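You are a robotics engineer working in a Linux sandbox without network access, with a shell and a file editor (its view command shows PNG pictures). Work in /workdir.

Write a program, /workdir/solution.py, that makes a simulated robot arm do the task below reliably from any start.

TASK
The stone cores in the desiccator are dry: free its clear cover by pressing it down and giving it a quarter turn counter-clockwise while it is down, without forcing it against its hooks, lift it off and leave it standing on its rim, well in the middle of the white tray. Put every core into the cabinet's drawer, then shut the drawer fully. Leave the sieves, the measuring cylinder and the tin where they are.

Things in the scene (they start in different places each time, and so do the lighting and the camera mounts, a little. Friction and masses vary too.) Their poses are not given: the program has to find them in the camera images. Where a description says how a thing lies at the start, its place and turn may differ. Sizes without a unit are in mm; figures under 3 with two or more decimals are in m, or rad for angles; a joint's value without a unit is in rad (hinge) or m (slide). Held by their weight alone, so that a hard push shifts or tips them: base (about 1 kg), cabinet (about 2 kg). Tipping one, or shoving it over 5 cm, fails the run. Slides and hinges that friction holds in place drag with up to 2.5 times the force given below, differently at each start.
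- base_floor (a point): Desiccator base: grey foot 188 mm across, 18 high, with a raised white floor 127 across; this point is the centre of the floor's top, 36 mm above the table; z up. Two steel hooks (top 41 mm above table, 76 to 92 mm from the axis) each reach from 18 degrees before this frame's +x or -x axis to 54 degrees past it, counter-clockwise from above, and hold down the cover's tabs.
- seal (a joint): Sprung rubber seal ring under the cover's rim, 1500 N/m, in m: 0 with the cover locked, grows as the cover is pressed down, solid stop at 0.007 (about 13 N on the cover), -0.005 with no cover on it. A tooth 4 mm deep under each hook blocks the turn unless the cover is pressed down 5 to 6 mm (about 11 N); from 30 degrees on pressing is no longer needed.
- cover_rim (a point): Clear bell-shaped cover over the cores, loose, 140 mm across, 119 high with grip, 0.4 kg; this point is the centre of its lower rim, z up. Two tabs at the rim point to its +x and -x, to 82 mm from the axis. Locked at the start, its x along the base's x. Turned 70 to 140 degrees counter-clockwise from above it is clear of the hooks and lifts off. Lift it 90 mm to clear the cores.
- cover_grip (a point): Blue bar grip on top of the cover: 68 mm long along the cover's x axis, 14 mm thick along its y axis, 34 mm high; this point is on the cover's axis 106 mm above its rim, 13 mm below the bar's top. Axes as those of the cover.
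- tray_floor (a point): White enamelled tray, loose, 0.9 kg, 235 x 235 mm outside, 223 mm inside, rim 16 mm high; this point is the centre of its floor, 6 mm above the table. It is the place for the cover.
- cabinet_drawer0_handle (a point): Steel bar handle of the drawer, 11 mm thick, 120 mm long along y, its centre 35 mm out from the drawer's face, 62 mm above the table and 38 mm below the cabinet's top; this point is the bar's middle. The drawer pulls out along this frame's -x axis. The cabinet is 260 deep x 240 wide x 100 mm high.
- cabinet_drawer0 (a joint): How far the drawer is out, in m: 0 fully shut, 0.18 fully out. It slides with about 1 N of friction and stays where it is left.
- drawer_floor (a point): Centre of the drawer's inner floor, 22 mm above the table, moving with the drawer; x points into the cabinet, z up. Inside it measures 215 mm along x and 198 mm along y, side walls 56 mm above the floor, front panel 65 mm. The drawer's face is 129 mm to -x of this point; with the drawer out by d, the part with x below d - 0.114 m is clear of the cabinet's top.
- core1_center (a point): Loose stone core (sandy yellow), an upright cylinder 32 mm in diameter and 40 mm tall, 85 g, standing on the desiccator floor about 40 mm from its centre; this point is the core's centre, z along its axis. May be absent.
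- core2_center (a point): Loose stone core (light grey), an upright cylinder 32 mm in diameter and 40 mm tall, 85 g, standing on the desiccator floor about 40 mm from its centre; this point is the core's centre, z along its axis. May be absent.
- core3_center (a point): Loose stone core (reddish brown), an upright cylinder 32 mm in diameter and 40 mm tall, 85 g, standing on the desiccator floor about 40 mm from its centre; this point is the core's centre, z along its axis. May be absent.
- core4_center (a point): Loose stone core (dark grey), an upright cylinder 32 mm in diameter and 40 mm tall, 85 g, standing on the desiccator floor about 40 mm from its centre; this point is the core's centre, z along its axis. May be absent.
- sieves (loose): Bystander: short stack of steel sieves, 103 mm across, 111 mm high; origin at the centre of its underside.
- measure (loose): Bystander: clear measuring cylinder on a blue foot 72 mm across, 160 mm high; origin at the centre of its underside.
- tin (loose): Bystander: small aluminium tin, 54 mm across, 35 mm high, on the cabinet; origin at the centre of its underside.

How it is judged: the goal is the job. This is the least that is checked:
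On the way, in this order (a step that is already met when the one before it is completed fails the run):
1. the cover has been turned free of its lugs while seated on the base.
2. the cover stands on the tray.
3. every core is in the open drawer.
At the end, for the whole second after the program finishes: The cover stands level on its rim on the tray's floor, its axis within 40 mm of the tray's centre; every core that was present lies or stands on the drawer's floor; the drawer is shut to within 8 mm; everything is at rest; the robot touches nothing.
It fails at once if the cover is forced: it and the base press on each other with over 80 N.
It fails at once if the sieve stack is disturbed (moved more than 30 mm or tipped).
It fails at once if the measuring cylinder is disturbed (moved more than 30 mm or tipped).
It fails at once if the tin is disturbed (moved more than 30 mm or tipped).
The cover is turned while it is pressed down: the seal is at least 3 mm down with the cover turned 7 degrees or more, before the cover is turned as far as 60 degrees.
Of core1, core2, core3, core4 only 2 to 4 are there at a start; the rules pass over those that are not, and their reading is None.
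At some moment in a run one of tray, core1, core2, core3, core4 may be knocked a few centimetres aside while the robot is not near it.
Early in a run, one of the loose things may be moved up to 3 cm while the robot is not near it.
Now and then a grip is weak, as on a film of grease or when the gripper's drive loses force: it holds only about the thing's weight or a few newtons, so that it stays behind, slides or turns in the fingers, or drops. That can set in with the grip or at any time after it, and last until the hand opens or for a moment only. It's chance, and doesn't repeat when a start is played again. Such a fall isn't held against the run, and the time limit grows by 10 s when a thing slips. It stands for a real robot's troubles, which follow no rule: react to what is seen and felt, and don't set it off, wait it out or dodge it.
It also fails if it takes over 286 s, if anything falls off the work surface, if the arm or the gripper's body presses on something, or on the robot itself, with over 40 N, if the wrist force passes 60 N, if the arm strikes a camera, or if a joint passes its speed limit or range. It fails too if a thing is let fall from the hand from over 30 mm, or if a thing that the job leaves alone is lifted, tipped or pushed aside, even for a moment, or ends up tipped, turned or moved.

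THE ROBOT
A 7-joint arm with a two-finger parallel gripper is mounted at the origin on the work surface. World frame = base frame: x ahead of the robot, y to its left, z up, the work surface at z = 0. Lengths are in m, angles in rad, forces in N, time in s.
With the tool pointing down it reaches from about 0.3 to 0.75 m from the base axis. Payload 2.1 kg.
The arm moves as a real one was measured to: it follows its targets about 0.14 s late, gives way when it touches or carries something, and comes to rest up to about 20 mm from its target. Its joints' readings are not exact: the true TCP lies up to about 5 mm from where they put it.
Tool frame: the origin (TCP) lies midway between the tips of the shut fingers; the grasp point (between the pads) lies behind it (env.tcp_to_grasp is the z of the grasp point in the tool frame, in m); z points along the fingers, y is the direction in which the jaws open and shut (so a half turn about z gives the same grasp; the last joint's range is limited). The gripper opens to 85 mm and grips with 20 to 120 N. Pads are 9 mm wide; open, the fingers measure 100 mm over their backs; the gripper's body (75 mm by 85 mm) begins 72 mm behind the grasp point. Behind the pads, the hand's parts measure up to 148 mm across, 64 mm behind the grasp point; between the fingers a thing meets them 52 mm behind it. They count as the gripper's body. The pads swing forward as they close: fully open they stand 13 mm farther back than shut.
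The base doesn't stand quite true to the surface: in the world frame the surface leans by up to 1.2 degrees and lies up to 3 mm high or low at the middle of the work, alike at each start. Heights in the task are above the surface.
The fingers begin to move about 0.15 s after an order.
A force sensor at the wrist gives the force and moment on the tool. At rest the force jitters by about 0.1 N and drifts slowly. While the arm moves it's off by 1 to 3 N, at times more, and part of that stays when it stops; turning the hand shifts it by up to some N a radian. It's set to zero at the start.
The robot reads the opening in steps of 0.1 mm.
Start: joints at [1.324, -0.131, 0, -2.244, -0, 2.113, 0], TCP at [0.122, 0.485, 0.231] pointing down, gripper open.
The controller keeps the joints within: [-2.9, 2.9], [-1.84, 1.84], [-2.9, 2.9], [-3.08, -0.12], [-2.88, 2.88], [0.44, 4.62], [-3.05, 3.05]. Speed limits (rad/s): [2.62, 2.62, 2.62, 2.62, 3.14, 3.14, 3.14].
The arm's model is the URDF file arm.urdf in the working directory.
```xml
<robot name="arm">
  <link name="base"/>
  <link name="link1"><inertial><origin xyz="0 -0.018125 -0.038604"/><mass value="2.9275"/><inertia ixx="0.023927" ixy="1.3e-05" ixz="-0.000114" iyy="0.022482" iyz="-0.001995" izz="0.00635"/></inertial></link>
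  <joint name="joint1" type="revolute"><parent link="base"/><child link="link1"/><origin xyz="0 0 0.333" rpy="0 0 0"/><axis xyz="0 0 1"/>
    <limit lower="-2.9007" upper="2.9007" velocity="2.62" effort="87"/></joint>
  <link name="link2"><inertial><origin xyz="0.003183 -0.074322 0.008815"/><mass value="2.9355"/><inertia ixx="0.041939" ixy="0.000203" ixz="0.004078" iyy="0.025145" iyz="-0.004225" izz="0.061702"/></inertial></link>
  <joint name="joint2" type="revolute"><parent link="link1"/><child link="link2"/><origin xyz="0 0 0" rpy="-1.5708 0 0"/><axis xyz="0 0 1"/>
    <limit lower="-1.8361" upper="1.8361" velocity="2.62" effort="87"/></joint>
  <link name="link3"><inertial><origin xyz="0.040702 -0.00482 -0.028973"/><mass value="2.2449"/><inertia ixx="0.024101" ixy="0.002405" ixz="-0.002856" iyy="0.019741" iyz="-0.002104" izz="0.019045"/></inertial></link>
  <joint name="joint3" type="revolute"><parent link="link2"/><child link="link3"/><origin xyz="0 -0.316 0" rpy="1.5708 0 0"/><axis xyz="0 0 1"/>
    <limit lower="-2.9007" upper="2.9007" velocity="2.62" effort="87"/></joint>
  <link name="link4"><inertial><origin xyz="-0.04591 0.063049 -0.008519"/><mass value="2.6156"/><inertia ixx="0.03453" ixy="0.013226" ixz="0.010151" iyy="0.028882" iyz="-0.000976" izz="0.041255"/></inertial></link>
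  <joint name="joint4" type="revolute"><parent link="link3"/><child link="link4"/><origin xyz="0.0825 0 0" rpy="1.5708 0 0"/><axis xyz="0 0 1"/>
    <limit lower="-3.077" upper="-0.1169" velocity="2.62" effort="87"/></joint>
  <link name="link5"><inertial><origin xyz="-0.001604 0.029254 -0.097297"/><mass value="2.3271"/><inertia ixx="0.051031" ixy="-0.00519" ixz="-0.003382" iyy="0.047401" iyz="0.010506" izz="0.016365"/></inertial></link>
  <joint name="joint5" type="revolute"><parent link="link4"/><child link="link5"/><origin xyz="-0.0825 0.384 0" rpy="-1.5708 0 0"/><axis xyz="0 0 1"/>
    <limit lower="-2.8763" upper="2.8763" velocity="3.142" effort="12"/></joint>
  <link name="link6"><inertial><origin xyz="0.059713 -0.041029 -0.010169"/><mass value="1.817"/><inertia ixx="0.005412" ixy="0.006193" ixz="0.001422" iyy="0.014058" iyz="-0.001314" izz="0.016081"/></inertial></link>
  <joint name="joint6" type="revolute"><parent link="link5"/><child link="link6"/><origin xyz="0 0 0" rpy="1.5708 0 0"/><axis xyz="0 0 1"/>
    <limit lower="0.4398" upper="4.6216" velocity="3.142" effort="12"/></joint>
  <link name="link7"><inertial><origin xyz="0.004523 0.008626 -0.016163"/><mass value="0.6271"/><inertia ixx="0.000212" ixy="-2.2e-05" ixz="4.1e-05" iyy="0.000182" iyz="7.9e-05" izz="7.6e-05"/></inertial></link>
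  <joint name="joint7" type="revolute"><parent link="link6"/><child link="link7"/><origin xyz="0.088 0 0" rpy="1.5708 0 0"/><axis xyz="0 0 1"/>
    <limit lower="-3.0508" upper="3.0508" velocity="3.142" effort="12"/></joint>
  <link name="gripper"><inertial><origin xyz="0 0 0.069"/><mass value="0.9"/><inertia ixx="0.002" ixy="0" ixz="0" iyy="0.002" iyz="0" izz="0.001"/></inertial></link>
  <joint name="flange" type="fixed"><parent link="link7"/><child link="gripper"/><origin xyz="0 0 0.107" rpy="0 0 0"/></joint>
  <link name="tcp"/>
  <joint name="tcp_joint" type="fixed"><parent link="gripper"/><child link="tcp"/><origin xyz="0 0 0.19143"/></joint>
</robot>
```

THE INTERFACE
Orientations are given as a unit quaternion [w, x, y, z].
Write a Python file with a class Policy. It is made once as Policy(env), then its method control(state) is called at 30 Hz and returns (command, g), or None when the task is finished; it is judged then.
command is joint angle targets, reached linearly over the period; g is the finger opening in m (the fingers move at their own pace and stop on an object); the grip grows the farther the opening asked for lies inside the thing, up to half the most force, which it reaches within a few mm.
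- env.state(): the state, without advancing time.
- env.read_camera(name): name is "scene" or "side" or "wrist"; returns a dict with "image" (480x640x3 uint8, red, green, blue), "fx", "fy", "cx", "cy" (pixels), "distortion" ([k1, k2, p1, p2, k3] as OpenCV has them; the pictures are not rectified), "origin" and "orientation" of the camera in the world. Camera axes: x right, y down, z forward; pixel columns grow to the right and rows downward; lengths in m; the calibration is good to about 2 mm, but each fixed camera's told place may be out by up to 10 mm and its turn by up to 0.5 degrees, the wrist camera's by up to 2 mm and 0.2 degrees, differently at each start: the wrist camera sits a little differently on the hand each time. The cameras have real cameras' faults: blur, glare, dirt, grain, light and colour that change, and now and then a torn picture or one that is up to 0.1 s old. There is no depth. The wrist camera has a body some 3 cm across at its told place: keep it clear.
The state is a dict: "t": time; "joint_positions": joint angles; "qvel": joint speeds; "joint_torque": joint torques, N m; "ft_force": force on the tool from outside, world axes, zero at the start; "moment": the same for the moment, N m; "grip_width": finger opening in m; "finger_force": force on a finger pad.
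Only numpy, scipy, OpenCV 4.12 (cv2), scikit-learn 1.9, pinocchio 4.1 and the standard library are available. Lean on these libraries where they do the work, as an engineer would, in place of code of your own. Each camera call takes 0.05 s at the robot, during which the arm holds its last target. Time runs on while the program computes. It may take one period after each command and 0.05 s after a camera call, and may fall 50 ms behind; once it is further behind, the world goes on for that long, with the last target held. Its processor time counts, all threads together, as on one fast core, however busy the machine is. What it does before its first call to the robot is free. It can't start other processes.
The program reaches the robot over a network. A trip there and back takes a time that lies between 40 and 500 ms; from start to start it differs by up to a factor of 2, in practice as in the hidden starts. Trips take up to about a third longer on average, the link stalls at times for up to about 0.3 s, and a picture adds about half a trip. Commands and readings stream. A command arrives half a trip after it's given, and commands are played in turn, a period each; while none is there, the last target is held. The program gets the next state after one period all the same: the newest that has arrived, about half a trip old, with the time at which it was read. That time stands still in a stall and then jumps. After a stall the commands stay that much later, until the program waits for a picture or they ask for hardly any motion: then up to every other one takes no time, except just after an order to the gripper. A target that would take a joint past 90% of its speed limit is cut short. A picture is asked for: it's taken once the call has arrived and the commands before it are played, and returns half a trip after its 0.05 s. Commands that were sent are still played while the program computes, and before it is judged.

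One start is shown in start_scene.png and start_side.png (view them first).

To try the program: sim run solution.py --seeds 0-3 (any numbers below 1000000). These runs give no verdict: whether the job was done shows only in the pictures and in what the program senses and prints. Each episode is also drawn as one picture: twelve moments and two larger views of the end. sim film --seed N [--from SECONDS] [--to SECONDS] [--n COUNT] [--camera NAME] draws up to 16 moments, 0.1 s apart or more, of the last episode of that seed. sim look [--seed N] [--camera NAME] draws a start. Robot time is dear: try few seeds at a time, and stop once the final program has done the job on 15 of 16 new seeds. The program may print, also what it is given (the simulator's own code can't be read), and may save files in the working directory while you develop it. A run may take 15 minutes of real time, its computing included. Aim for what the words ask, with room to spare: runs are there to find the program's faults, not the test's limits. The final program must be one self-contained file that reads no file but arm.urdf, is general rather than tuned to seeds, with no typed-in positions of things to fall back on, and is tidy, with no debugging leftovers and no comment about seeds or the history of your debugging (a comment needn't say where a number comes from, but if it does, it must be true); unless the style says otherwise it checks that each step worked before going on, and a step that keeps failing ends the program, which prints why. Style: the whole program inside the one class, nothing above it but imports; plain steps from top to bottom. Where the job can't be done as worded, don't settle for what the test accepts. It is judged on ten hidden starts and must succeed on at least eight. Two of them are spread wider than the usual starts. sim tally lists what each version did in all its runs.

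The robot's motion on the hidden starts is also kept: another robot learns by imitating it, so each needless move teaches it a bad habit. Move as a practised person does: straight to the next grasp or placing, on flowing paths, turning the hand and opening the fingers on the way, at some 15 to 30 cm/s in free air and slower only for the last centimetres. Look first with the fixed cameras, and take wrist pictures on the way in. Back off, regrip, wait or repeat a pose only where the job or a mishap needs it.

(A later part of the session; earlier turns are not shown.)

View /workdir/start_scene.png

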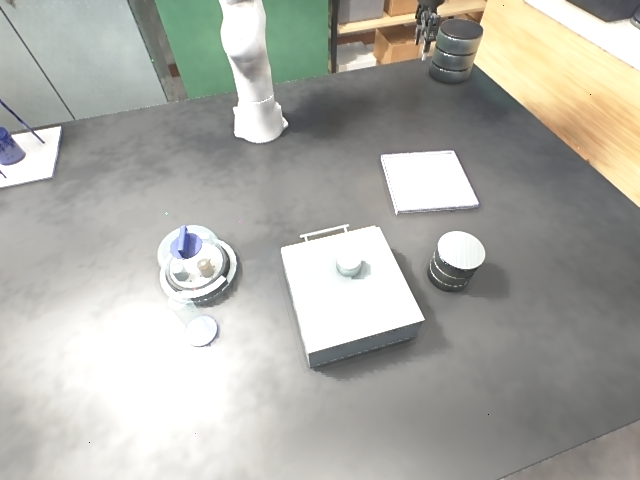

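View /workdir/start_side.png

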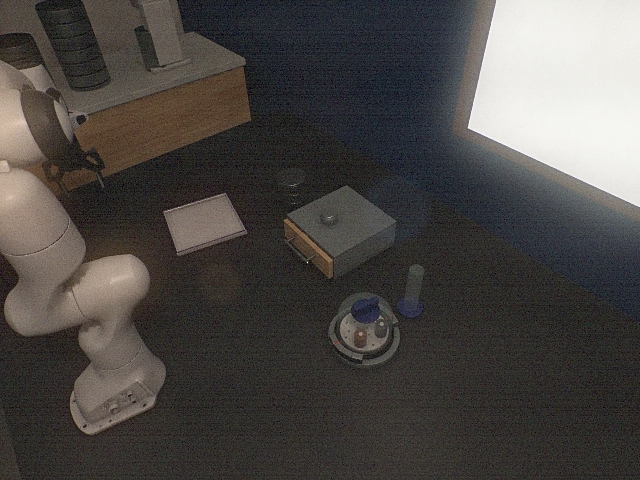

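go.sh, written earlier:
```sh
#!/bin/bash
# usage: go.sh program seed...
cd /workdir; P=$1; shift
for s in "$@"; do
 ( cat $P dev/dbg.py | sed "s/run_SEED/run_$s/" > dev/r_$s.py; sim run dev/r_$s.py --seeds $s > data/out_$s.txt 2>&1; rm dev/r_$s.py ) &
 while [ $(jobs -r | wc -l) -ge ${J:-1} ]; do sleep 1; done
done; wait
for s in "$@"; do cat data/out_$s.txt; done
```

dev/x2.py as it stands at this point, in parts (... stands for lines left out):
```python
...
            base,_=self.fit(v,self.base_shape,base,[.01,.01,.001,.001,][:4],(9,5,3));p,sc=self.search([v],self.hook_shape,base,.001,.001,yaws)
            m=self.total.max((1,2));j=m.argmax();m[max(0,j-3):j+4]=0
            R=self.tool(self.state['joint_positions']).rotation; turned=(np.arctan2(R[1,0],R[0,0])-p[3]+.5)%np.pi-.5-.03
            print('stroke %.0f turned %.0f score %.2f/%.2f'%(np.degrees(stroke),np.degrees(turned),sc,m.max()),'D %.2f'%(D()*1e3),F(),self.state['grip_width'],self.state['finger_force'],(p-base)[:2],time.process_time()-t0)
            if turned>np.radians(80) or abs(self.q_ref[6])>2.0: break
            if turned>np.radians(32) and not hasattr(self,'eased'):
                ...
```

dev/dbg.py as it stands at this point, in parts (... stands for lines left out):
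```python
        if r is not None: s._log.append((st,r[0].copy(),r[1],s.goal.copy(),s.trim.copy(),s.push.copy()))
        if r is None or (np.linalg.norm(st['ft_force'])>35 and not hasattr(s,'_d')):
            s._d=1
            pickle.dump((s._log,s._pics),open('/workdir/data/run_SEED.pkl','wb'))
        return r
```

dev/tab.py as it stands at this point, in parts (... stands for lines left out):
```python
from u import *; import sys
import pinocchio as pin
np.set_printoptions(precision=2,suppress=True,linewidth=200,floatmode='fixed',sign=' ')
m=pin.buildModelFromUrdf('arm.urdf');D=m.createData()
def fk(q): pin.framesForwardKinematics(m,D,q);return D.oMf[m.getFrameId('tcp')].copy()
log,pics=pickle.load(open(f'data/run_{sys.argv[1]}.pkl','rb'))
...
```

```bash
cd /workdir; cat > solution.py <<'E'
import cv2
import numpy as np
import pinocchio as pin
from scipy.spatial.transform import Rotation


class Policy:
    """Moves the desiccator's cover to the tray and shuts the cores away in the drawer.

    The job is a generator that advances by one control period at each yield.
    A pose is [x, y, z, yaw] in the frame of the work surface; the hand points down.
    Things are found by matching models of their edges against the pictures.
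    """

    DT = 1 / 30
    FAST, STEADY, SLOW = 0.27, 0.17, 0.07

    # The surface's lean and height in the robot's frame, measured with the wrist camera.
    SURFACE_LEAN, SURFACE_HEIGHT = (-0.0155, 0.012, 0.0), 0.004

    # The arm's servo and friction, fitted to its logged motion and joint torques.
    JOINT_STIFFNESS, FLANGE_STIFFNESS = (40, 30, 50, 25, 35, 25, 10), (400, 400, 400, 15, 15, 15)
    JOINT_DAMPING, FLANGE_DAMPING = (4, 6, 5, 5, 3, 2, 1), (37, 37, 37, 2, 2, 2)
    JOINT_FRICTION, UNMODELLED_WEIGHT = (0.9, 1.4, 0, 0.9, 0.3, 0.45, 0.37), 2.2

    # Heights. The cover's pose is that of the blue disc under its bar.
    DISC_ABOVE_RIM, DISC_WHEN_LOCKED, TCP_ABOVE_DISC = 0.090, 0.117, 0.002
    BASE_FLOOR, TRAY_FLOOR, DRAWER_FLOOR = 0.036, 0.006, 0.022
    TCP_ABOVE_CORE_FOOT, TCP_AT_HANDLE, CARRY = 0.011, 0.051, 0.125

    # Kinds of edge: the inside is brighter, bluer or redder, or it just differs.
    BRIGHT, BLUE, RED, ANY = range(4)

    def __init__(self, env):
        cv2.setNumThreads(1)
        self.env = env
        self.set_up_arm()
        self.set_up_shapes()
        self.steps = self.job()

    def control(self, state):
        self.state = state
        try:
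            next(self.steps)
        except StopIteration:
            return None
        except RuntimeError as reason:
            print("Stopped:", reason)
            return None
        return self.servo(), self.opening

    # ---------------------------------------------------------------- the job

    def job(self):
        self.take_over_arm()
        self.survey()
        yield from self.move_cover_to_tray()
        yield from self.open_drawer()
        yield from self.stow_cores()
        yield from self.shut_drawer()
        yield from self.check_cover_on_tray()
        print("Done: the cover is on the tray and %d cores are in the shut drawer." % len(self.stowed))

    def survey(self):
        """Finds everything with the two fixed cameras."""
        middle, reach = np.array([0.5, 0, 0, 0]), (0.36, 0.66)
        for _ in range(3):
            views = [self.look("scene"), self.look("side")]
            self.base, base_score = self.search(views, self.desiccator_shape, middle, reach, 0.006)
            self.tray, tray_score = self.search(views, self.tray_shape, middle, reach, 0.006, self.angles(0, 85, 5))
            self.cabinet, cabinet_score = self.search(
                views, self.cabinet_shape, middle, (0.3, 0.4), 0.006, self.angles(-40, 40, 4))
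            if base_score > 0.35 and min(tray_score, cabinet_score) > 0.55:
                break
        else:
            raise RuntimeError("the fixed cameras do not show the desiccator, the tray and the cabinet")
        self.cover = self.shifted(self.base, z=self.DISC_WHEN_LOCKED)
        yaws = self.angles(-90, 85, 5)
        by_yaw = sum(self.scores(view, self.cover_shape, self.cover, 0.016, 0.002, yaws).max((1, 2)) for view in views)
        self.cover[3] = yaws[by_yaw.argmax()]
        taken = [(self.base, 0.13), (self.shifted(self.cabinet, x=0.12), 0.16)]
        self.sieves = self.search(views, self.sieves_shape, middle, reach, 0.006, skip=taken)[0]
        self.measure = self.search(views, self.measure_shape, middle, reach, 0.006, skip=taken)[0]
        self.locked = True
        self.stowed = []

    # ---------------------------------------------------------------- the cover

    def move_cover_to_tray(self):
        for attempt in range(6):
            if not (yield from self.grasp_cover(wide_search=attempt > 0 or not self.locked)):
                print("The grip on the cover is poor; gripping again.")
            elif self.locked and not (yield from self.unlock_cover(first_try=attempt == 0)):
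                print("The cover is not free yet; gripping again.")
            elif (yield from self.carry_cover()):
                return
            else:
                print("The cover did not reach the tray; fetching it again.")
            yield from self.release(0.045)
            self.lead_in = [(self.shifted(self.goal, z=0.05), self.STEADY)]
        raise RuntimeError("the cover could not be brought to the tray")

    def grasp_cover(self, wide_search):
        room = 2.0 if self.locked else 0
        self.opening = 0.045
        hover = self.facing(self.shifted(self.cover, z=0.12 if wide_search else 0.08), room)
        yield from self.move(*self.route(hover))
        yaws = self.cover[3] + (self.angles(-90, 84, 6) if wide_search else self.angles(-24, 24, 4))
        spread = [0.01, 0.01, 0.002, 0.2, 0.002, 0.002] if self.locked else [0.01, 0.01, 0.02, 0.2, 0.1, 0.1]
        self.cover = self.locate("cover", self.cover_shape, self.cover, 0.12 if wide_search else 0.05, 0.003, yaws, spread)
        grip = self.facing(self.shifted(self.cover, z=self.TCP_ABOVE_DISC), room)
        yield from self.descend(grip, 0.04)
        return (yield from self.grip(0.009, 0.0145))

    def unlock_cover(self, first_try):
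        """Presses the cover down and turns it until the wrist camera shows a quarter turn from the hooks."""
        self.goal[:3] = self.hand()[:3]
        turned = 0.0 if first_try else self.turn_from_hooks()
        gained = np.inf
        for _ in range(5):
            if turned > np.radians(82) or self.joints[6] < -2.2 + 0.4 * (turned < np.radians(32)):
                break
            if turned < np.radians(32) or gained < np.radians(15):
                yield from self.press(12.5)
                yield from self.roll_cover(12.5)
            else:
                yield from self.press(5.0)
                stroke = min(np.radians(90) - turned, self.joints[6] + 2.98)
                yield from self.move((self.shifted(self.goal, yaw=stroke), 0.2), blend=0.2)
            if not self.holds(0.009, 0.0145):
                turned = 0.0
                break
            before, turned = turned, self.turn_from_hooks()
            gained = turned - before
        self.locked = turned < np.radians(78)
        self.cover = self.shifted(self.hand(), z=self.DISC_WHEN_LOCKED - self.hand()[2])
        if self.locked:
            yield from self.press(0.0)
        return not self.locked

    def press(self, force):
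        """Changes the downward push to force, moving with the seal's spring."""
        change = force + self.push[2]
        travel = (max(force, 3.5) - max(-self.push[2], 3.5)) / 1500
        for _ in range(12):
            self.push[2] -= change / 12
            self.goal = self.shifted(self.goal, z=-travel / 12)
            yield

    def roll_cover(self, force):
        """Turns the pressed cover past the teeth.

        The pressed seal grips harder than the table does, so a plain twist would spin the whole
        desiccator. Leaning the pressure round the rim lets the cover roll on the seal instead.
        """
        ticks = 74
        for tick in range(ticks):
            ease = np.sin(np.pi / 2 * min(1, (tick + 1) / 10, (ticks - 1 - tick) / 10)) ** 2
            phase = 2 * np.pi * 1.5 * tick * self.DT
            self.lean = np.radians(2.3) * ease * np.array([np.cos(phase), np.sin(phase), 0])
            sink = 0.05 * (force - self.force()[2]) / 700 * (tick > 5)
            self.goal = self.shifted(self.goal, z=-sink, yaw=0.42 * self.DT * ease)
            yield

    def turn_from_hooks(self):
        """How far the held cover is turned from its locked position."""
        for _ in range(3):
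            view = self.look("wrist")
            hand = self.hand()
            base = self.search([view], self.base_shape, hand * [1, 1, 0, 1], 0.012, 0.002)[0]
            self.base = self.fit(view, self.base_shape, base, [0.01, 0.01, 0.002])
            turns = self.angles(-12, 150, 1.5)
            by_turn = self.scores(view, self.hook_shape, self.base, 0.001, 0.001, hand[3] - turns).max((1, 2))
            if by_turn.max() > 0.17:
                return turns[by_turn.argmax()] - np.radians(2)
        raise RuntimeError("the hooks cannot be seen")

    def carry_cover(self):
        def lost():
            return self.state["grip_width"] < 0.006

        def hooked():
            return self.force()[2] < -12

        rim = self.DISC_ABOVE_RIM + self.TCP_ABOVE_DISC
        start = self.hand()
        self.goal[:3], self.push[2], self.tracking = start[:3], 4.0, True
        near_base = np.linalg.norm((start - self.base)[:2]) < 0.2
        top = np.r_[start[:2], max(start[2] + 0.04, rim + (0.122 if near_base else 0.09)), self.goal[3]]
        hover = self.facing(np.r_[self.tray[:2], rim + 0.06, self.cabinet[3] + np.pi / 2])
        self.lead_in = [(self.shifted(self.goal, z=0.012), self.SLOW), (top, self.STEADY)]
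        stopped = yield from self.move(*self.route(hover, 0.095, rim), until=lambda: lost() or hooked())
        if stopped and not lost():
            self.locked = near_base
            yield from self.move((start, self.SLOW), until=lambda: self.force()[2] > 3)
        elif not stopped:
            yaws = self.tray[3] + self.angles(-44, 44, 4)
            self.tray = self.locate("tray", self.tray_shape, self.tray, 0.08, 0.004, yaws, [0.01, 0.01, 0.002, 0.2])
            spot = np.r_[self.tray[:2], self.tray[2] + self.TRAY_FLOOR + rim, hover[3]]
            yield from self.move((self.shifted(spot, z=0.03), self.STEADY), (self.shifted(spot, z=0.008), self.SLOW),
                                 (self.shifted(spot, z=-0.016), 0.035), blend=0.3,
                                 until=lambda: lost() or self.force()[2] > 0 and self.hand()[2] < spot[2] + 0.03)
        self.cover = self.shifted(self.hand(), z=0.105 - self.hand()[2])
        if stopped or lost():
            return False
        self.cover[2] = self.tray[2] + self.TRAY_FLOOR + self.DISC_ABOVE_RIM
        yield from self.release(0.034)
        self.lead_in = [(self.shifted(self.goal, z=0.06), self.STEADY)]
        return True

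    def check_cover_on_tray(self):
        """Centres the cover again if it, or the tray, has been knocked aside."""
        for _ in range(3):
            sightings = []
            for view in (self.look("scene"), self.look("side")):
                yaws = self.tray[3] + self.angles(-44, 44, 4)
                tray, tray_score = self.search([view], self.tray_shape, self.tray, 0.08, 0.003, yaws)
                cover, cover_score = self.search([view], self.disc_shape, self.cover, 0.1, 0.003)
                sightings.append((min(tray_score, cover_score), tray, cover))
            score, tray, cover = max(sightings, key=lambda sighting: sighting[0])
            if score < 0.25:
                print("The fixed cameras have no clear view of the cover on the tray.")
                return
            if np.linalg.norm((cover - tray)[:2]) < 0.028:
                return
            print("The cover is off the tray's middle; setting it down again.")
            self.tray, self.cover[:2] = tray, cover[:2]
            self.lead_in = [(self.shifted(self.goal, z=0.04), self.STEADY)]
            yield from self.move_cover_to_tray()
            yield from self.move(*self.route(self.shifted(self.shut, x=-0.1, z=0.16)))
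        raise RuntimeError("the cover does not stay in the middle of the tray")

    # ---------------------------------------------------------------- the drawer

    def open_drawer(self):
        self.shut = self.shifted(self.cabinet, x=-0.05)
        self.out = 0.01
        for _ in range(4):
            yield from self.sight_drawer()
            wanted = np.clip(self.room_for_drawer() - 0.008, 0.085, 0.135)
            if self.out > wanted - 0.004:
                return
            handle = self.facing(self.shifted(self.shut, x=-self.out, z=self.TCP_AT_HANDLE, yaw=np.pi / 2))
            yield from self.descend(handle, 0.05)
            yield from self.grip(0.003, 0.013)
            if self.state["grip_width"] > 0.003:
                start = self.hand()
                pull = self.shifted(self.shut, x=self.out - wanted) - self.shut
                self.push[:2] = 1.5 * pull[:2] / np.linalg.norm(pull)
                yield from self.move((self.goal + pull, 0.15), until=lambda: np.linalg.norm(self.force()) > 18)
                yield from self.wait(0.1)
                self.out += np.linalg.norm((self.hand() - start)[:2])
            pulled = self.state["grip_width"] > 0.003 and self.out > max(wanted - 0.015, 0.076)
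            yield from self.release(0.03)
            self.lead_in = [(self.shifted(self.goal, z=self.CARRY - self.TCP_AT_HANDLE), self.STEADY)]
            if pulled:
                return
            print("The drawer is not open yet; pulling again.")
        raise RuntimeError("the drawer does not open")

    def sight_drawer(self):
        """Measures from above where the handle sits when shut, and how far the drawer is out."""
        self.opening = 0.034
        handle = self.shifted(self.shut, x=-self.out)
        hover = self.facing(self.shifted(handle, z=0.16, yaw=np.pi / 2))
        yield from self.move(*self.route(self.shifted(hover, x=0.015)))
        yaws = handle[3] + self.angles(-8, 8, 2)
        handle = self.locate("handle", self.handle_shape, handle, 0.05, 0.002, yaws, [0.01, 0.01, 0.002, 0.2])
        edge = self.shifted(handle, x=0.05 + self.out)
        edge = self.search([self.view], self.cabinet_front_shape, edge, 0.024, 0.001, [handle[3]])[0]
        self.out = max(self.relative(handle, edge)[0] - 0.05, 0)
        self.shut = self.shifted(handle, x=self.out)
        self.cabinet = self.shifted(self.shut, x=0.05)

    def room_for_drawer(self):
        """How far the drawer can come out before its face meets the tray or the desiccator."""
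        outline = np.r_[self.placed(self.box(-0.1175, 0.1175, 0.1175, 0, self.ANY, 100, 100), self.tray)[0],
                        self.placed(self.circle(0.094, 0, self.ANY, 200), self.base)[0]]
        x, y = self.relative(self.shut, outline).T
        return 0.035 - x[(abs(y) < 0.117) & (x < 0.05)].max(initial=-1)

    def shut_drawer(self):
        """Pushes the handle home with the closed fingers, gently, as the cabinet slides easily."""
        for _ in range(3):
            self.opening = 0.004
            home = self.shifted(self.shut, x=-0.010, z=self.TCP_AT_HANDLE)
            start = self.shifted(home, x=-self.out - 0.02)
            legs = self.route(self.shifted(start, z=self.CARRY - self.TCP_AT_HANDLE))
            self.tare = self.state["ft_force"]
            yield from self.move(*legs, (start, self.STEADY), (self.shifted(home, x=-self.out + 0.004), self.SLOW),
                                 (self.shifted(home, x=-0.02), 0.13), (self.shifted(home, x=-0.005), 0.04), blend=0.5,
                                 until=lambda: np.linalg.norm(self.force()) > 14)
            drag = self.sideways_force(home)
            stopped = yield from self.move((self.shifted(home, x=0.012), 0.018), blend=0.2,
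                                           until=lambda: self.sideways_force(home) > drag + 1.2)
            gap = -self.relative(home, self.hand())[0]
            yield from self.move((self.shifted(self.goal, x=-0.02), 0.1),
                                 (self.shifted(self.goal, x=-0.04, z=0.06), self.STEADY), blend=0.4)
            if stopped and gap < 0.004:
                return
            self.out = max(gap, 0)
            self.lead_in = [(self.shifted(self.goal, z=0.03), self.STEADY)]
            yield from self.sight_drawer()
            if self.out < 0.004:
                return
            print("The drawer is still %.0f mm out; pushing again." % (1000 * self.out))
        raise RuntimeError("the drawer does not shut")

    # ---------------------------------------------------------------- the cores

    def stow_cores(self):
        hover = np.r_[self.base[:2], 0.16, self.shut[3]]
        hover = self.shifted(hover, x=0.03)
        for _ in range(10):
            self.opening = 0.052
            yield from self.move(*self.route(hover))
            cores = self.cores_on_base(self.look("wrist"))
            if not cores:
                return
            core = self.next_core(cores)
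            rest = [other for other in cores if other[:2].tolist() != core[:2].tolist()]
            yield from self.descend(self.shifted(core, z=self.TCP_ABOVE_CORE_FOOT), 0.045)
            yield from self.grip(0.025, 0.036)
            if not (yield from self.carry_core()):
                print("dropped")
                yield from self.move((self.shifted(self.goal, z=0.2 - self.goal[2]), self.STEADY))
                self.look("wrist"); self.look("scene"); self.look("side")
            elif not rest:
                return
            if rest:
                hover = self.shifted(self.next_core(rest), z=0.11)

    def cores_on_base(self, view):
        base = self.search([view], self.base_shape, self.base, 0.02, 0.002)[0]
        self.base = self.fit(view, self.base_shape, base, [0.01, 0.01, 0.002])
        floor = self.shifted(self.base, z=self.BASE_FLOOR)
        cores = []
        while len(cores) < 4:
            core, score = self.search([view], self.core_shape, floor, 0.06, 0.0015, skip=[(c, 0.028) for c in cores])
            print("core", core - floor, score)
            if score < 0.35:
                break
            cores.append(self.fit(view, self.core_shape, core, [0.01, 0.01], (3, 2)))
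        return cores

    def next_core(self, cores):
        """The farthest core, so that the fingers hide no other, with the hand turned clear of its neighbours."""
        core = max(cores, key=lambda c: self.relative(self.shut, c)[0])
        near = [other for other in cores if other is not core]

        def cost(pose):
            fingers = [self.shifted(pose, y=y) for y in (-0.03, 0.03)]
            knuckles = [self.shifted(pose, y=y) for y in (-0.055, 0.055)]
            crowding = [0.034 - np.linalg.norm((f - other)[:2]) for f in fingers for other in near]
            crowding += [r + 0.03 - np.hypot(k[0] - x, k[1] - y) for k in knuckles for x, y, r, top in self.obstacles()
                         if top > pose[2] + 0.05]
            return 200 * np.maximum(crowding, 0).sum() + abs(pose[3] - self.shut[3])

        return min((np.r_[core[:3], self.shut[3] + turn] for turn in self.angles(-90, 90, 10)), key=cost)

    def carry_core(self):
        def lost():
            return self.state["grip_width"] < 0.02

        self.tracking, self.push[2] = True, 0.8
        floor = self.shifted(self.shut, x=0.164 - self.out, z=self.DRAWER_FLOOR + self.TCP_ABOVE_CORE_FOOT)
        front, back = -0.084 + (self.out - 0.085) / 4, self.out - 0.141 - max(self.out - 0.1, 0) / 2
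        side = np.sign(self.relative(self.shut, self.base)[1])
        slots = [self.shifted(floor, x=x, y=side * y) for x, y in ((back, -0.054), (front, -0.018), (back, 0.018), (front, 0.054))]
        slot = slots[len(self.stowed)]
        self.lead_in = [(self.shifted(self.goal, z=self.CARRY - self.goal[2]), self.STEADY)]
        legs = self.route(self.shifted(slot, z=self.CARRY - slot[2]))
        yield from self.move(*legs, (self.shifted(slot, z=0.02), self.STEADY), (self.shifted(slot, z=-0.002), self.SLOW),
                             blend=0.5, until=lambda: lost() or self.force()[2] > 7)
        if lost():
            self.push[2] = 0
            return False
        self.stowed.append(slot)
        yield from self.release(0.044)
        self.lead_in = [(self.shifted(self.goal, z=self.CARRY - self.goal[2]), self.STEADY)]
        return True

    # ---------------------------------------------------------------- moves

    def move(self, *legs, blend=0.6, until=None):
        """Runs through (pose, speed) legs with rounded corners. Returns whether until() cut the move short."""
        poses = np.array([self.goal] + [pose for pose, _ in legs])
        steps = np.diff(poses, axis=0)
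        lengths = np.maximum(np.linalg.norm(steps[:, :3], axis=1), 0.14 * abs(steps[:, 3]))
        times = np.r_[0, np.cumsum(lengths / [speed for _, speed in legs] + 1e-3)]
        window = np.hanning(round(blend / self.DT) + 1)
        ticks = np.arange(-blend, times[-1] + blend + self.DT, self.DT)
        path = np.array([np.convolve(np.interp(ticks, times, p), window / window.sum(), "valid") for p in poses.T]).T
        for pose in path[2:]:
            step, self.goal = pose - self.goal, pose
            yield
            if until and until():
                while np.linalg.norm(step[:3]) > 0.0013:
                    step = step * (1 - 0.0013 / np.linalg.norm(step[:3]))
                    self.goal = self.goal + step
                    yield
                return True
        return False

    def route(self, target, radius=0.06, hang=0.01):
        """The pending lead-in, then the flattest arc to target that clears whatever stands high enough to be hit."""
        legs, self.lead_in = self.lead_in, []
        start = legs[-1][0] if legs else self.goal
        u = np.linspace(0, 1, 13)[1:, None]
        line = start + u * (target - start)
        across = np.array([target[1] - start[1], start[0] - target[0], 0, 0])
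        x, y, r, top = np.array(self.obstacles() + [(0, 0, 0.33 - radius, 1)]).T

        def gaps(path):
            return np.hypot(path[:, :1] - x, path[:, 1:2] - y) - r - radius

        allowed = np.minimum(gaps(np.array([start, target])).min(0), 0.01)

        def cost(path):
            inside = np.maximum(allowed - gaps(path), 0) * (path[:, 2:3] - hang < top + 0.015)
            return 20 * inside.max() + np.linalg.norm(np.diff(np.vstack([start, path])[:, :2], axis=0), axis=1).sum()

        path = min((line + 4 * u * (1 - u) * bow * across for bow in np.linspace(-0.4, 0.4, 33)), key=cost)
        return legs + [(pose, self.FAST) for pose in path]

    def obstacles(self):
        """Upright discs (x, y, radius, top) that cover what the hand must not hit."""
        discs = [(self.sieves, 0.052, 0.111), (self.measure, 0.025, 0.16), (self.shifted(self.cabinet, x=0.13), 0.1, 0.135)]
        discs += [(self.shifted(self.cabinet, x=0.01, y=y), 0.04, 0.1) for y in np.linspace(-0.09, 0.09, 5)]
        discs += [(self.shifted(self.cabinet, x=-0.04, y=y), 0.035, 0.068) for y in (-0.04, 0, 0.04)]
        return [(pose[0], pose[1], radius, top) for pose, radius, top in discs]

    def facing(self, pose, room=0.0):
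        """The same grasp, half turns apart, that is nearest to the hand's yaw and leaves the last joint room to turn."""
        yaws = pose[3] + np.pi * np.arange(-3, 4)
        joint = np.arctan2(pose[1], pose[0]) - yaws
        yaws = yaws[(joint < 2.9) & (joint - room > -2.9)]
        return np.r_[pose[:3], yaws[abs(yaws - self.goal[3]).argmin()]]

    def descend(self, pose, final):
        """Goes down to pose, the final stretch straight and slowly, and stops short on anything in the way."""
        self.tare = self.state["ft_force"]
        return (yield from self.move((self.shifted(pose, z=final), self.STEADY), (self.shifted(pose, z=final / 3), 0.12),
                                     (pose, self.SLOW), blend=0.4, until=lambda: self.force()[2] > 8))

    def grip(self, narrowest, widest):
        """Closes the fingers. Returns whether they hold something of that width firmly."""
        self.opening, forces = 0.0, []
        while len(forces) < 45 and self.state["finger_force"] < 8 and self.state["grip_width"] > 0.002:
            forces.append(self.state["ft_force"])
            self.tracking = len(forces) < 6
            yield
        self.tare, self.tracking = np.median(forces[-6:] or [self.tare], axis=0), False
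        yield from self.wait(0.07)
        return self.holds(narrowest, widest)

    def holds(self, narrowest, widest):
        return narrowest < self.state["grip_width"] < widest and self.state["finger_force"] > 30

    def release(self, opening):
        """Takes the load off the fingers and opens them."""
        self.opening, self.tracking = opening, False
        start, end = self.goal, np.r_[self.hand()[:3], self.goal[3]]
        for tick in range(45):
            if self.state["grip_width"] > opening - 0.008 and tick > 5:
                break
            self.goal = start + min((tick + 1) / 6, 1) * (end - start)
            self.push, self.trim = 0.7 * self.push, 0.7 * self.trim
            yield
        self.push, self.tracking = np.zeros(3), True

    def wait(self, seconds):
        for _ in range(round(seconds / self.DT)):
            yield

    # ---------------------------------------------------------------- the arm

    def set_up_arm(self):
        self.surface = pin.SE3(pin.exp3(np.array(self.SURFACE_LEAN)), np.array([0, 0, self.SURFACE_HEIGHT]))
        self.model = pin.buildModelFromUrdf("arm.urdf")
        self.model.jointPlacements[1] = self.surface.inverse() * self.model.jointPlacements[1]
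        self.data = self.model.createData()
        self.tcp_frame, self.flange_frame = self.model.getFrameId("tcp"), self.model.getFrameId("gripper")

    def take_over_arm(self):
        self.joints = self.state["joint_positions"].copy()
        self.joint_speeds, self.slip = np.zeros(7), np.zeros(7)
        self.goal, self.lean, self.opening = self.hand(), np.zeros(3), self.state["grip_width"]
        self.push, self.trim, self.tare = np.zeros(3), np.zeros(3), np.zeros(3)
        self.trail, self.tracking, self.lead_in = [self.goal[:3]] * 12, True, []

    def servo(self):
        """Joint targets that make the soft arm follow self.goal and push with self.push."""
        position = self.goal[:3] + np.cross(self.lean, [0, 0, self.DISC_ABOVE_RIM + self.TCP_ABOVE_DISC])
        axes = pin.exp3(self.lean) @ pin.rpy.rpyToMatrix(np.pi, 0, self.goal[3])
        joints, used = self.joints.copy(), [0, 1, 3, 4, 5, 6]
        for _ in range(2):
            tool = self.tool(joints)
            error = np.r_[position - tool.translation, pin.log3(axes @ tool.rotation.T)]
            joints[used] += np.linalg.lstsq(self.jacobian(joints, self.tcp_frame)[:, used], error, rcond=0.01)[0]
        step = joints - self.joints
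        speeds = step / self.DT
        accelerations = np.clip((speeds - self.joint_speeds) / self.DT, -4, 4)
        self.joints, self.joint_speeds = joints, speeds
        self.slip += (np.sign(step) - self.slip) * np.minimum(abs(step) / 0.002, 0.5)

        # Readings come late, so the error is taken to the nearest point of the recent path.
        self.trail = self.trail[1:] + [position]
        if self.tracking:
            trail = np.array(self.trail) - self.hand()[:3]
            a, d = trail[:-1], np.diff(trail, axis=0)
            errors = a + d * np.clip(-(a * d).sum(1) / ((d * d).sum(1) + 1e-12), 0, 1)[:, None]
            error = np.clip(errors[np.linalg.norm(errors, axis=1).argmin()], -0.004, 0.004)
            self.trim = np.clip(0.99 * self.trim + 1500 * self.DT * error, -4, 4)

        flange = self.jacobian(joints, self.flange_frame)
        stiffness = np.diag(self.JOINT_STIFFNESS) + flange.T * self.FLANGE_STIFFNESS @ flange
        damping = np.diag(self.JOINT_DAMPING) + flange.T * self.FLANGE_DAMPING @ flange
        torque = pin.crba(self.model, self.data, joints) @ accelerations + damping @ speeds
        torque += self.slip * self.JOINT_FRICTION + flange[2] * self.UNMODELLED_WEIGHT
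        torque += self.jacobian(joints, self.tcp_frame)[:3].T @ (self.push + self.trim)
        targets = joints + np.linalg.solve(stiffness, torque)
        return np.clip(targets, self.model.lowerPositionLimit + 0.03, self.model.upperPositionLimit - 0.03)

    def tool(self, joints):
        pin.framesForwardKinematics(self.model, self.data, joints)
        return self.data.oMf[self.tcp_frame].copy()

    def jacobian(self, joints, frame):
        return pin.computeFrameJacobian(self.model, self.data, joints, frame, pin.LOCAL_WORLD_ALIGNED)

    def hand(self):
        """The measured pose of the TCP."""
        joints = self.state["joint_positions"]
        tool = self.tool(joints)
        rough = joints[0] - joints[6]
        yaw = np.arctan2(tool.rotation[1, 0], tool.rotation[0, 0])
        return np.r_[tool.translation, rough + (yaw - rough + np.pi) % (2 * np.pi) - np.pi]

    def force(self):
        return self.state["ft_force"] - self.tare

    def sideways_force(self, pose):
        """The fingertips' push along the pose's x axis, up to an offset. The moment reads steadier than the force."""
        return (self.state["moment"][:2] @ [-np.sin(pose[3]), np.cos(pose[3])]) / 0.18

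    # ---------------------------------------------------------------- geometry

    @staticmethod
    def angles(first, last, step):
        return np.radians(np.arange(first, last + step / 2, step))

    @staticmethod
    def shifted(pose, x=0.0, y=0.0, z=0.0, yaw=0.0):
        c, s = np.cos(pose[3]), np.sin(pose[3])
        return pose + np.array([c * x - s * y, s * x + c * y, z, yaw])

    @staticmethod
    def relative(pose, points):
        c, s = np.cos(pose[3]), np.sin(pose[3])
        return (points[..., :2] - pose[:2]) @ np.array([[c, -s], [s, c]])

    @staticmethod
    def placed(shape, pose):
        """A shape's points and outward normals at a pose, which may end in two more angles of tilt."""
        tilt = np.r_[pose[4:], 0, 0, 0][:3]
        axes = pin.exp3(tilt) @ pin.exp3(np.array([0, 0, pose[3]], float))
        return shape[:, :3] @ axes.T + pose[:3], shape[:, 3:5] @ axes[:, :2].T

    # ---------------------------------------------------------------- shapes: rows of x, y, z, normal x, normal y, kind

    def set_up_shapes(self):
        self.disc_shape = self.circle(0.0356, 0, self.BLUE, 32)
        self.cover_shape = np.r_[self.disc_shape, self.box(-0.034, 0.034, 0.0066, 0.028, self.ANY, 12, 3)]
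        self.base_shape = np.r_[self.circle(0.093, 0.018, self.ANY, 32), self.circle(0.063, self.BASE_FLOOR, self.BRIGHT, 32)]
        self.desiccator_shape = np.r_[self.circle(0.0356, self.DISC_WHEN_LOCKED, self.BLUE, 24), self.base_shape[::2]]
        hook = np.r_[self.moved(self.line((0.077, -0.0146), (0.091, -0.0146), 0.041, self.ANY, 6), yaw=np.radians(-9)),
                     self.moved(self.line((0.091, 0.0146), (0.077, 0.0146), 0.041, self.ANY, 6), yaw=np.radians(45)),
                     self.box(0.079, 0.0885, 0.0032, 0.041, self.RED, 3, 2)]
        self.hook_shape = np.r_[hook, self.moved(hook, yaw=np.pi)]
        self.tray_shape = self.box(-0.115, 0.115, 0.115, 0.012, self.BRIGHT, 8, 8)
        self.cabinet_shape = self.box(0, 0.244, 0.119, 0.1, self.ANY, 10, 10)
        self.cabinet_front_shape = np.r_[self.line((0, 0.119), (0, -0.119), 0.1, self.ANY, 30),
                                         self.line((0, 0.119), (0.05, 0.119), 0.1, self.ANY, 6),
                                         self.line((0, -0.119), (0.05, -0.119), 0.1, self.ANY, 6)]
        post = self.box(0.008, 0.03, 0.004, 0.062, self.ANY, 3, 0)
        self.handle_shape = np.r_[self.box(-0.0055, 0.0055, 0.062, 0.062, self.ANY, 1, 16), self.moved(post, y=0.05),
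                                  self.moved(post, y=-0.05), self.box(0.035, 0.049, 0.112, 0.087, self.ANY, 2, 12)]
        self.core_shape = np.r_[self.circle(0.016, 0.04, self.ANY, 24), self.circle(0.0055, 0.04, self.BRIGHT, 12)]
        self.sieves_shape = self.circle(0.0515, 0.111, self.ANY, 24)
        self.measure_shape = self.circle(0.036, 0.005, self.BLUE, 24)

    @staticmethod
    def circle(radius, z, kind, count):
        angle = np.linspace(0, 2 * np.pi, count, endpoint=False)
        c, s = np.cos(angle), np.sin(angle)
        return np.c_[radius * c, radius * s, np.full(count, z), c, s, np.full(count, kind)]

    @staticmethod
    def line(start, end, z, kind, count):
        """A straight edge with the inside on its left."""
        span = np.subtract(end, start)
        along = span / np.linalg.norm(span)
        points = start + np.outer((np.arange(count) + 0.5) / max(count, 1), span)
        return np.c_[points, np.tile([z, along[1], -along[0], kind], (count, 1))]

    def box(self, x0, x1, half_y, z, kind, count_x, count_y):
        corners = [(x0, -half_y), (x1, -half_y), (x1, half_y), (x0, half_y), (x0, -half_y)]
        return np.vstack([self.line(corners[i], corners[i + 1], z, kind, (count_x, count_y)[i % 2]) for i in range(4)])

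    def moved(self, shape, y=0.0, yaw=0.0):
        points, normals = self.placed(shape, np.array([0, y, 0, yaw]))
        return np.c_[points, normals[:, :2], shape[:, 5]]

    # ---------------------------------------------------------------- vision

    def look(self, camera):
        self.view = self.prepare(self.env.read_camera(camera))
        self.state = self.env.state()
        return self.view

    def prepare(self, view):
        """Adds the picture as brightness, blueness and redness, and the camera's pose over the surface."""
        rgb = np.sqrt(cv2.medianBlur(view["image"], 3).astype(np.float32) + 8)
        view["colour"] = cv2.transform(rgb, np.float32([[0.33, 0.34, 0.33], [-0.6, -0.6, 1.2], [0.7, -0.7, 0]]))
        view["axes"] = self.surface.rotation.T @ Rotation.from_quat(view["orientation"], scalar_first=True).as_matrix()
        view["eye"] = self.surface.actInv(np.asarray(view["origin"], float))
        return view

    @staticmethod
    def project(view, points):
        p = (points - view["eye"]) @ view["axes"]
        depth = np.maximum(p[..., 2], 0.01)
        x, y = p[..., 0] / depth, p[..., 1] / depth
        k1, k2, p1, p2, k3 = view["distortion"]
        r2 = np.minimum(x * x + y * y, 1.5)
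        radial = 1 + r2 * (k1 + r2 * (k2 + r2 * k3))
        u = x * radial + 2 * p1 * x * y + p2 * (r2 + 2 * x * x)
        v = y * radial + 2 * p2 * x * y + p1 * (r2 + 2 * y * y)
        return np.stack([view["fx"] * u + view["cx"], view["fy"] * v + view["cy"]], -1)

    @staticmethod
    def sample(image, pixels):
        return cv2.remap(image, pixels.astype(np.float32), None, cv2.INTER_LINEAR, borderMode=cv2.BORDER_REPLICATE)

    def locate(self, name, shape, guess, reach, step, yaws, spread):
        """Finds a shape near its guessed pose with the wrist camera, taking another picture after a bad one."""
        for least in (0.4, 0.33, 0.26):
            view = self.look("wrist")
            pose, score = self.search([view], shape, guess, reach, step, yaws)
            if score > least:
                return self.fit(view, shape, pose, spread)
        raise RuntimeError("the wrist camera does not find the " + name)

    def search(self, views, shape, centre, reach, step, yaws=(0.0,), skip=()):
        """The best pose on a grid around centre, outside the (pose, radius) discs to skip, and its score from 0 to 1."""
        total = 0
        for view in views:
            scores = self.scores(view, shape, centre, reach, step, yaws)
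            if len(views) > 1:  # the cameras' calibrations disagree a little
                scores = np.array([(cv2.dilate(s, np.ones((3, 3))) + s) / 2 for s in scores])
            total = total + scores / len(views)
        x, y = (centre[i] + step * (np.arange(n) - n // 2) for i, n in enumerate(total.shape[1:]))
        for pose, radius in skip:
            total[:, np.hypot(x[:, None] - pose[0], y - pose[1]) < radius] = 0
        k, i, j = np.unravel_index(total.argmax(), total.shape)
        return np.array([x[i], y[j], centre[2], yaws[k]]), total[k, i, j]

    def scores(self, view, shape, centre, reach, step, yaws):
        """For each yaw, x and y: how well the picture's edges, seen from above, line up with the shape's."""
        cells = np.ceil(np.broadcast_to(reach, 2) / step).astype(int)
        border = int(np.hypot(shape[:, 0], shape[:, 1]).max() / step) + 2
        x, y = np.meshgrid(*(centre[i] + step * np.arange(-n, n + 1) for i, n in enumerate(cells + border)), indexing="ij")
        pixels_per_step = step * view["fx"] / np.linalg.norm(view["eye"] - centre[:3])
        image = cv2.GaussianBlur(view["colour"], (0, 0), max(0.5 * pixels_per_step, 0.6))
        total = np.zeros((len(yaws), *(2 * cells + 1)), np.float32)
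        for z in np.unique(shape[:, 2]):
            layer = shape[shape[:, 2] == z]
            plan = self.sample(image, self.project(view, np.dstack([x, y, np.full_like(x, centre[2] + z)])))
            gx, gy = (np.array(cv2.split(cv2.Sobel(plan, -1, *order))) for order in ((0, 1), (1, 0)))
            power = gx * gx + gy * gy
            power += 6 * np.median(power[:, ::4, ::4], (1, 2), keepdims=True) + 0.5
            maps = {}
            for k, yaw in enumerate(yaws):
                points, normals = self.placed(layer, np.array([0, 0, 0, yaw]))
                corners = np.rint(points[:, :2] / step).astype(int) + border
                sectors = np.rint(np.arctan2(normals[:, 1], normals[:, 0]) * 12 / np.pi).astype(int)
                for (i, j), sector, kind in zip(corners, sectors, layer[:, 5].astype(int)):
                    key = sector % (12 if kind == self.ANY else 24), kind
                    if key not in maps:
                        c, s = np.float32([np.cos(sector * np.pi / 12), np.sin(sector * np.pi / 12)])
                        if kind == self.ANY:
                            maps[key] = (((c * gx + s * gy) ** 2).sum(0) / power.sum(0)) ** 2
                        else:
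                            maps[key] = (np.minimum(c * gx[kind] + s * gy[kind], 0) ** 2 / power[kind]) ** 2
                    total[k] += maps[key][i:i + total.shape[1], j:j + total.shape[2]]
        return total / len(shape)

    def fit(self, view, shape, pose, spread, reaches=(6, 4, 3, 2)):
        """Snaps a shape to the picture's edges. Only the pose's leading entries change, each by about its spread."""
        prior = np.r_[pose, 0, 0]
        pose, free, spread = prior.copy(), len(spread), np.array(spread)
        rows, kind = np.arange(len(shape)), shape[:, 5].astype(int)
        for reach in reaches:
            points, normals = self.placed(shape, pose)
            pixels = self.project(view, points)
            along = self.project(view, points + 1e-3 * np.cross([0, 0, 1], normals)) - pixels
            along /= np.linalg.norm(along, axis=1, keepdims=True)
            outward = np.c_[-along[:, 1], along[:, 0]]

            # The strongest edge near each point, along its normal.
            offsets = np.arange(-reach - 1, reach + 1.1, 0.5)
            rays = pixels[:, None] + offsets[:, None] * outward[:, None]
            profile = sum(self.sample(view["colour"], rays + k * along[:, None]) for k in (-1.5, 0, 1.5)) / 3
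            fall = profile[:, :-4] + profile[:, 1:-3] - profile[:, 3:-1] - profile[:, 4:]
            strength = np.dstack([fall, np.linalg.norm(fall, axis=2)])[rows, :, kind]
            before, here, after, offsets = strength[:, :-2], strength[:, 1:-1], strength[:, 2:], offsets[3:-3]
            peaks = (here >= before) & (here > after) & (here > 0.35)
            best = (peaks * here * np.exp(-0.5 * (offsets / reach) ** 2)).argmax(1)
            before, here, after = before[rows, best], here[rows, best], after[rows, best]
            gap = offsets[best] + 0.25 * (after - before) / np.maximum(2 * here - before - after, 1e-6)
            weight = peaks.any(1) * np.clip(here / 1.5, 0, 1) * ((pixels > 3) & (pixels < (636, 476))).all(1)

            # A robust Gauss-Newton step towards those edges.
            slope = np.stack([((self.project(view, self.placed(shape, pose + d)[0]) - pixels) * outward).sum(1) / 1e-4
                              for d in 1e-4 * np.eye(6)[:free]], 1)
            change = np.zeros(free)
            for scale in reach / np.arange(1, 5):
                w = weight / (1 + ((gap - slope @ change) / scale) ** 2) ** 2
                change = np.linalg.solve(slope.T * w @ slope + np.diag(spread ** -2),
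                                         slope.T @ (w * gap) + (prior - pose)[:free] / spread ** 2)
            pose[:free] += change
        return pose[:4]
E
cat > dev/dbg.py <<'E'


import pickle, time
_P = Policy
class Policy(_P):
    def __init__(s, env):
        np.set_printoptions(precision=4, suppress=True, linewidth=200)
        s._log=[]; s._pics=[]
        super().__init__(env)
    def look(s, name):
        v=super().look(name)
        s._pics.append({**{k:v[k] for k in ['image','fx','fy','cx','cy','distortion','origin','orientation']},'name':name,'st':s.state,'goal':s.goal.copy(),'ctx':{k:np.copy(getattr(s,k)) for k in ['base','tray','cover','cabinet','shut','out'] if hasattr(s,k)}})
        return v
    def search(s,*a,**k):
        r=super().search(*a,**k); s._sc=r[1]; return r
    def locate(s,name,*a):
        n=len(s._pics); r=super().locate(name,*a); print('%.1f'%s.state['t'],name,r,'moved',r-a[1],'score %.2f'%s._sc,len(s._pics)-n); return r
    def turn_from_hooks(s):
        r=super().turn_from_hooks(); print('%.1f turned %.0f'%(s.state['t'],np.degrees(r))); return r
    def room_for_drawer(s):
        r=super().room_for_drawer(); print('out %.4f room %.3f'%(s.out,r)); return r
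    def grip(s,*a):
        r=yield from super().grip(*a); print('%.1f grip'%s.state['t'],r,'%.1f %.0f'%(s.state['grip_width']*1e3,s.state['finger_force']),((s.hand()-s.goal)*1e3).round(1),s.force().round(1)); return r
    def release(s,*a):
        print('%.1f release'%s.state['t'],'%.1f %.0f'%(s.state['grip_width']*1e3,s.state['finger_force']),s.hand(),((s.hand()-s.goal)*1e3).round(1),s.force().round(1)); yield from super().release(*a)
    def control(s, st):
        try: r=super().control(st)
        except Exception:
            import traceback; print(traceback.format_exc()); r=None
        if r is not None: s._log.append((st,r[0].copy(),r[1],s.goal.copy(),s.trim.copy(),s.push.copy()))
        if r is None or (np.linalg.norm(st['ft_force'])>38 and not hasattr(s,'_d')):
            s._d=1
            if r is None: s.look('wrist')
            pickle.dump((s._log,s._pics),open('/workdir/data/run_SEED.pkl','wb'))
        return r
E
sed -i "s/^m=pin.buildModelFromUrdf('arm.urdf');D/m=pin.buildModelFromUrdf('arm.urdf');m.jointPlacements[1]=pin.SE3(pin.exp3(np.array([-0.0155,0.012,0])),np.array([0,0,.004])).inverse()*m.jointPlacements[1];D/" dev/show.py dev/tab.py
J=4 dev/go.sh solution.py 0 3 9; python dev/show.py 0
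```

```text
seed 0: ran (38.29 s, 0.14 s of it while the program computed)
  peaks (forces smoothed over 0.04 s; joint_speed as a share of its limit): {'wrist_N': 18.21, 'joint_speed': 0.52}
  printed:
    2.4 cover [ 0.4713  0.4068  0.1156 -0.5668] moved [ 0.0073 -0.0072 -0.0014  0.0441] score 0.72 1
    3.9 grip True 11.7 62 [ 0.8  0.1 -0.7  1.4] [-1.9 -1.2  3.7]
    6.9 turned 41
    8.2 turned 91
    12.3 tray [ 0.3968 -0.3058  0.0037  0.3064] moved [0.0048 0.0002 0.0037 0.0446] score 0.68 1
    13.3 release 11.7 62 [ 0.3993 -0.3044  0.0967  1.6402] [ 2.4  1.4  3.7 -0.4] [-1.8  4.9  2.6]
    15.9 handle [ 0.5167 -0.0141 -0.0008  0.0798] moved [ 0.0106  0.0021 -0.0008  0.01  ] score 0.57 1
    out 0.0028 room 1.035
    17.6 grip True 6.7 60 [ 0.5  0.2 -0.7  2.5] [-0.8  0.3  3.2]
    19.2 release 6.7 60 [ 0.3846 -0.0234  0.0502  1.6478] [-0.3  1.2 -0.  -2.8] [ 2.3 -1.1 -0.2]
    core [ 0.0165 -0.036   0.      0.    ] 0.68338895
    core [-0.036 -0.009  0.     0.   ] 0.4731739
    core [ 0.048 -0.045  0.     0.   ] 0.33610848
    24.1 grip True 29.2 59 [1.  0.7 0.  8.2] [ 0.2  0.2 -0.4]
    27.4 release 29.2 59 [ 0.5298 -0.0656  0.035   0.0833] [0.9 1.7 4.8 3.4] [0.2 0.2 0.1]
    core [0.0435 0.0495 0.     0.    ] 0.307175
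    Done: the cover is on the tray and 1 cores are in the shut drawer.
seed 0 drawn, picture: /workdir/pics/film_75_0.png
1 run
seed 3: ran (61.35 s, 0.14 s of it while the program computed)
  peaks (forces smoothed over 0.04 s; joint_speed as a share of its limit): {'wrist_N': 15.9, 'joint_speed': 0.6}
  printed:
    4.6 cover [ 0.4589 -0.3762  0.1165  0.0916] moved [-0.0051  0.0018 -0.0005  0.0044] score 0.65 1
    6.1 grip True 11.5 61 [ 1.1 -0.8 -0.5 -4.1] [-1.4  1.9  4.1]
    9.2 turned 44
    10.5 turned 92
    14.3 tray [ 0.3625  0.2553 -0.0046  1.4147] moved [-0.0115 -0.0027 -0.0046  0.0184] score 0.55 1
    15.1 release 11.5 61 [0.3621 0.2544 0.0988 1.5776] [-0.4 -1.   2.7  6.8] [-0.1 -1.3  2.5]
    17.3 handle [ 0.5068  0.0785  0.0032 -0.0092] moved [-0.0052  0.0065  0.0032 -0.0092] score 0.79 1
    out 0.0100 room 0.081
    19.0 grip True 6.6 60 [ 0.5 -0.1 -1.6  0.5] [-0.2  0.4  2.5]
    20.2 release 6.6 60 [0.4339 0.0794 0.0529 1.5614] [ 2.1  0.2 -1.3 -0.2] [ 3.8  0.  -1.9]
    core [-0.0225 -0.033   0.      0.    ] 0.727864
    core [ 0.0345 -0.024   0.      0.    ] 0.6322424
    core [0.0255 0.0345 0.     0.    ] 0.54818046
    core [-0.0285  0.0225  0.      0.    ] 0.33400443
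    25.1 grip True 29.2 59 [ 0.6 -0.3 -0.1 -9.5] [ 0.1  0.3 -0.6]
    28.6 release 29.2 60 [ 0.5398  0.1318  0.0334 -0.0103] [-0.5 -0.4 -1.  -1.1] [-3.5  1.2 10.1]
    core [-0.0225 -0.033   0.      0.    ] 0.74663675
    core [0.0255 0.0345 0.     0.    ] 0.6406268
    core [-0.0285  0.0225  0.      0.    ] 0.41920024
    core [-0.054 -0.015  0.     0.   ] 0.24756779
    33.6 grip True 29.2 59 [ 0.6 -0.5 -0.4  1.1] [-0.   0.1 -0.9]
    36.9 release 29.2 59 [ 0.5141  0.0957  0.0332 -0.0159] [ 1.  -0.8 -1.  -6.7] [-0.3  0.1 -1. ]
    core [-0.0225 -0.033   0.      0.    ] 0.8533711
    core [-0.0285  0.0225  0.      0.    ] 0.5852413
    core [-0.0525 -0.0285  0.      0.    ] 0.32553422
    42.0 grip True 29.2 60 [ 0.6  0.  -0.8  1.3] [0.1 0.8 4.4]
    45.4 release 29.2 59 [ 0.5399  0.0589  0.0326 -0.0135] [ 0.2 -1.3 -1.6 -4.3] [ 0.3  0.9 -0.8]
    core [-0.027   0.0225  0.      0.    ] 0.57540894
    core [ 0.006 -0.042  0.     0.   ] 0.3199543
    50.2 grip True 29.2 59 [ 0.6 -0.5 -0.4  0. ] [-0.4  0.1 -0.3]
    53.3 release 29.2 59 [ 0.5133  0.0232  0.0325 -0.0193] [  0.9  -1.3  -1.6 -10.1] [ 0.   0.5 -0.4]
    59.6 handle [ 0.5173  0.0828  0.0051 -0.0124] moved [ 0.0062  0.0043  0.0019 -0.0032] score 0.76 1
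    Done: the cover is on the tray and 4 cores are in the shut drawer.
seed 3 drawn, picture: /workdir/pics/film_74_3.png
1 run
seed 9: ran (61.62 s, 0.33 s of it while the program computed)
  peaks (forces smoothed over 0.04 s; joint_speed as a share of its limit): {'wrist_N': 15.55, 'joint_speed': 0.6}
  printed:
    4.7 cover [ 0.3732 -0.4005  0.1171  0.3417] moved [ 0.0052 -0.0045  0.0001 -0.0073] score 0.70 1
    6.2 grip True 11.5 61 [ 0.7 -0.2 -0.8 -2.3] [-2.   1.1  3.9]
    9.2 turned 46
    10.5 turned 91
    14.9 tray [0.5091 0.3652 0.0027 0.7394] moved [ 0.0091 -0.0128  0.0027 -0.046 ] score 0.64 1
    15.9 release 11.5 61 [ 0.5107  0.3652  0.0981 -1.6336] [1.5 0.1 5.  7. ] [-1.3 -1.4  1.3]
    18.8 handle [ 0.485  -0.0126 -0.0006 -0.0959] moved [ 0.0148  0.0013 -0.0006 -0.0261] score 0.70 1
    out 0.0038 room 1.035
    20.5 grip True 6.8 60 [ 0.2 -0.4 -1.5 -6.1] [-0.5  0.1  2.1]
    22.0 release 6.8 60 [ 0.3532 -0.0003  0.0496 -1.6708] [-1.2 -0.3 -0.8 -4.1] [ 2.2  0.5 -1.3]
    core [-0.012  -0.0345  0.      0.    ] 0.7533357
    core [ 0.0345 -0.018   0.      0.    ] 0.5999966
    core [0.018 0.036 0.    0.   ] 0.56118035
    core [-0.036   0.0195  0.      0.    ] 0.32328886
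    26.8 grip True 29.2 60 [ 0.1 -0.5 -0.5 -8.2] [-0.5  0.4  2.9]
    30.2 release 31.1 17 [ 0.4996  0.0395  0.0304 -0.1039] [ 0.8 -0.9 -0.1 -8. ] [-0.1  0.3 -0. ]
    core [-0.012  -0.0345  0.      0.    ] 0.6957449
    core [0.018 0.036 0.    0.   ] 0.6825471
    core [-0.036   0.0195  0.      0.    ] 0.5850546
    core [0.06  0.024 0.    0.   ] 0.25766647
    34.9 grip True 29.2 59 [ 0.5 -0.5 -0.6 -2.1] [ 0.1 -0.1 -1.1]
    37.9 release 29.2 61 [ 0.448   0.0095  0.0322 -0.1076] [  0.9   0.3   1.7 -11.7] [-3.8  1.6 11.6]
    core [-0.012  -0.0345  0.      0.    ] 0.75438035
    core [-0.036   0.0195  0.      0.    ] 0.5973766
    core [-0.0405 -0.0465  0.      0.    ] 0.29894003
    42.9 grip True 29.2 60 [ 1.5  0.3 -0.3  2.4] [-0.1  0.8  5.6]
    46.0 release 29.2 59 [ 0.4925 -0.0321  0.0326 -0.1053] [ 0.6 -0.8 -0.5 -9.4] [0.3 0.7 1.4]
    core [-0.036   0.0195  0.      0.    ] 0.5137527
    core [-0.012 -0.036  0.     0.   ] 0.29452264
    50.5 grip True 29.3 59 [ 0.5 -0.5 -0.8 -2. ] [ 0.1  0.1 -0.5]
    53.2 release 29.3 60 [ 0.4413 -0.0639  0.0314 -0.1075] [  1.   -1.4   0.  -11.6] [-3.4  2.3 10.5]
    59.9 handle [ 0.489  -0.013   0.0009 -0.0968] moved [ 0.0112 -0.0011  0.0015 -0.0009] score 0.72 1
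    Done: the cover is on the tray and 4 cores are in the shut drawer.
seed 9 drawn, picture: /workdir/pics/film_76_9.png
1 run
```

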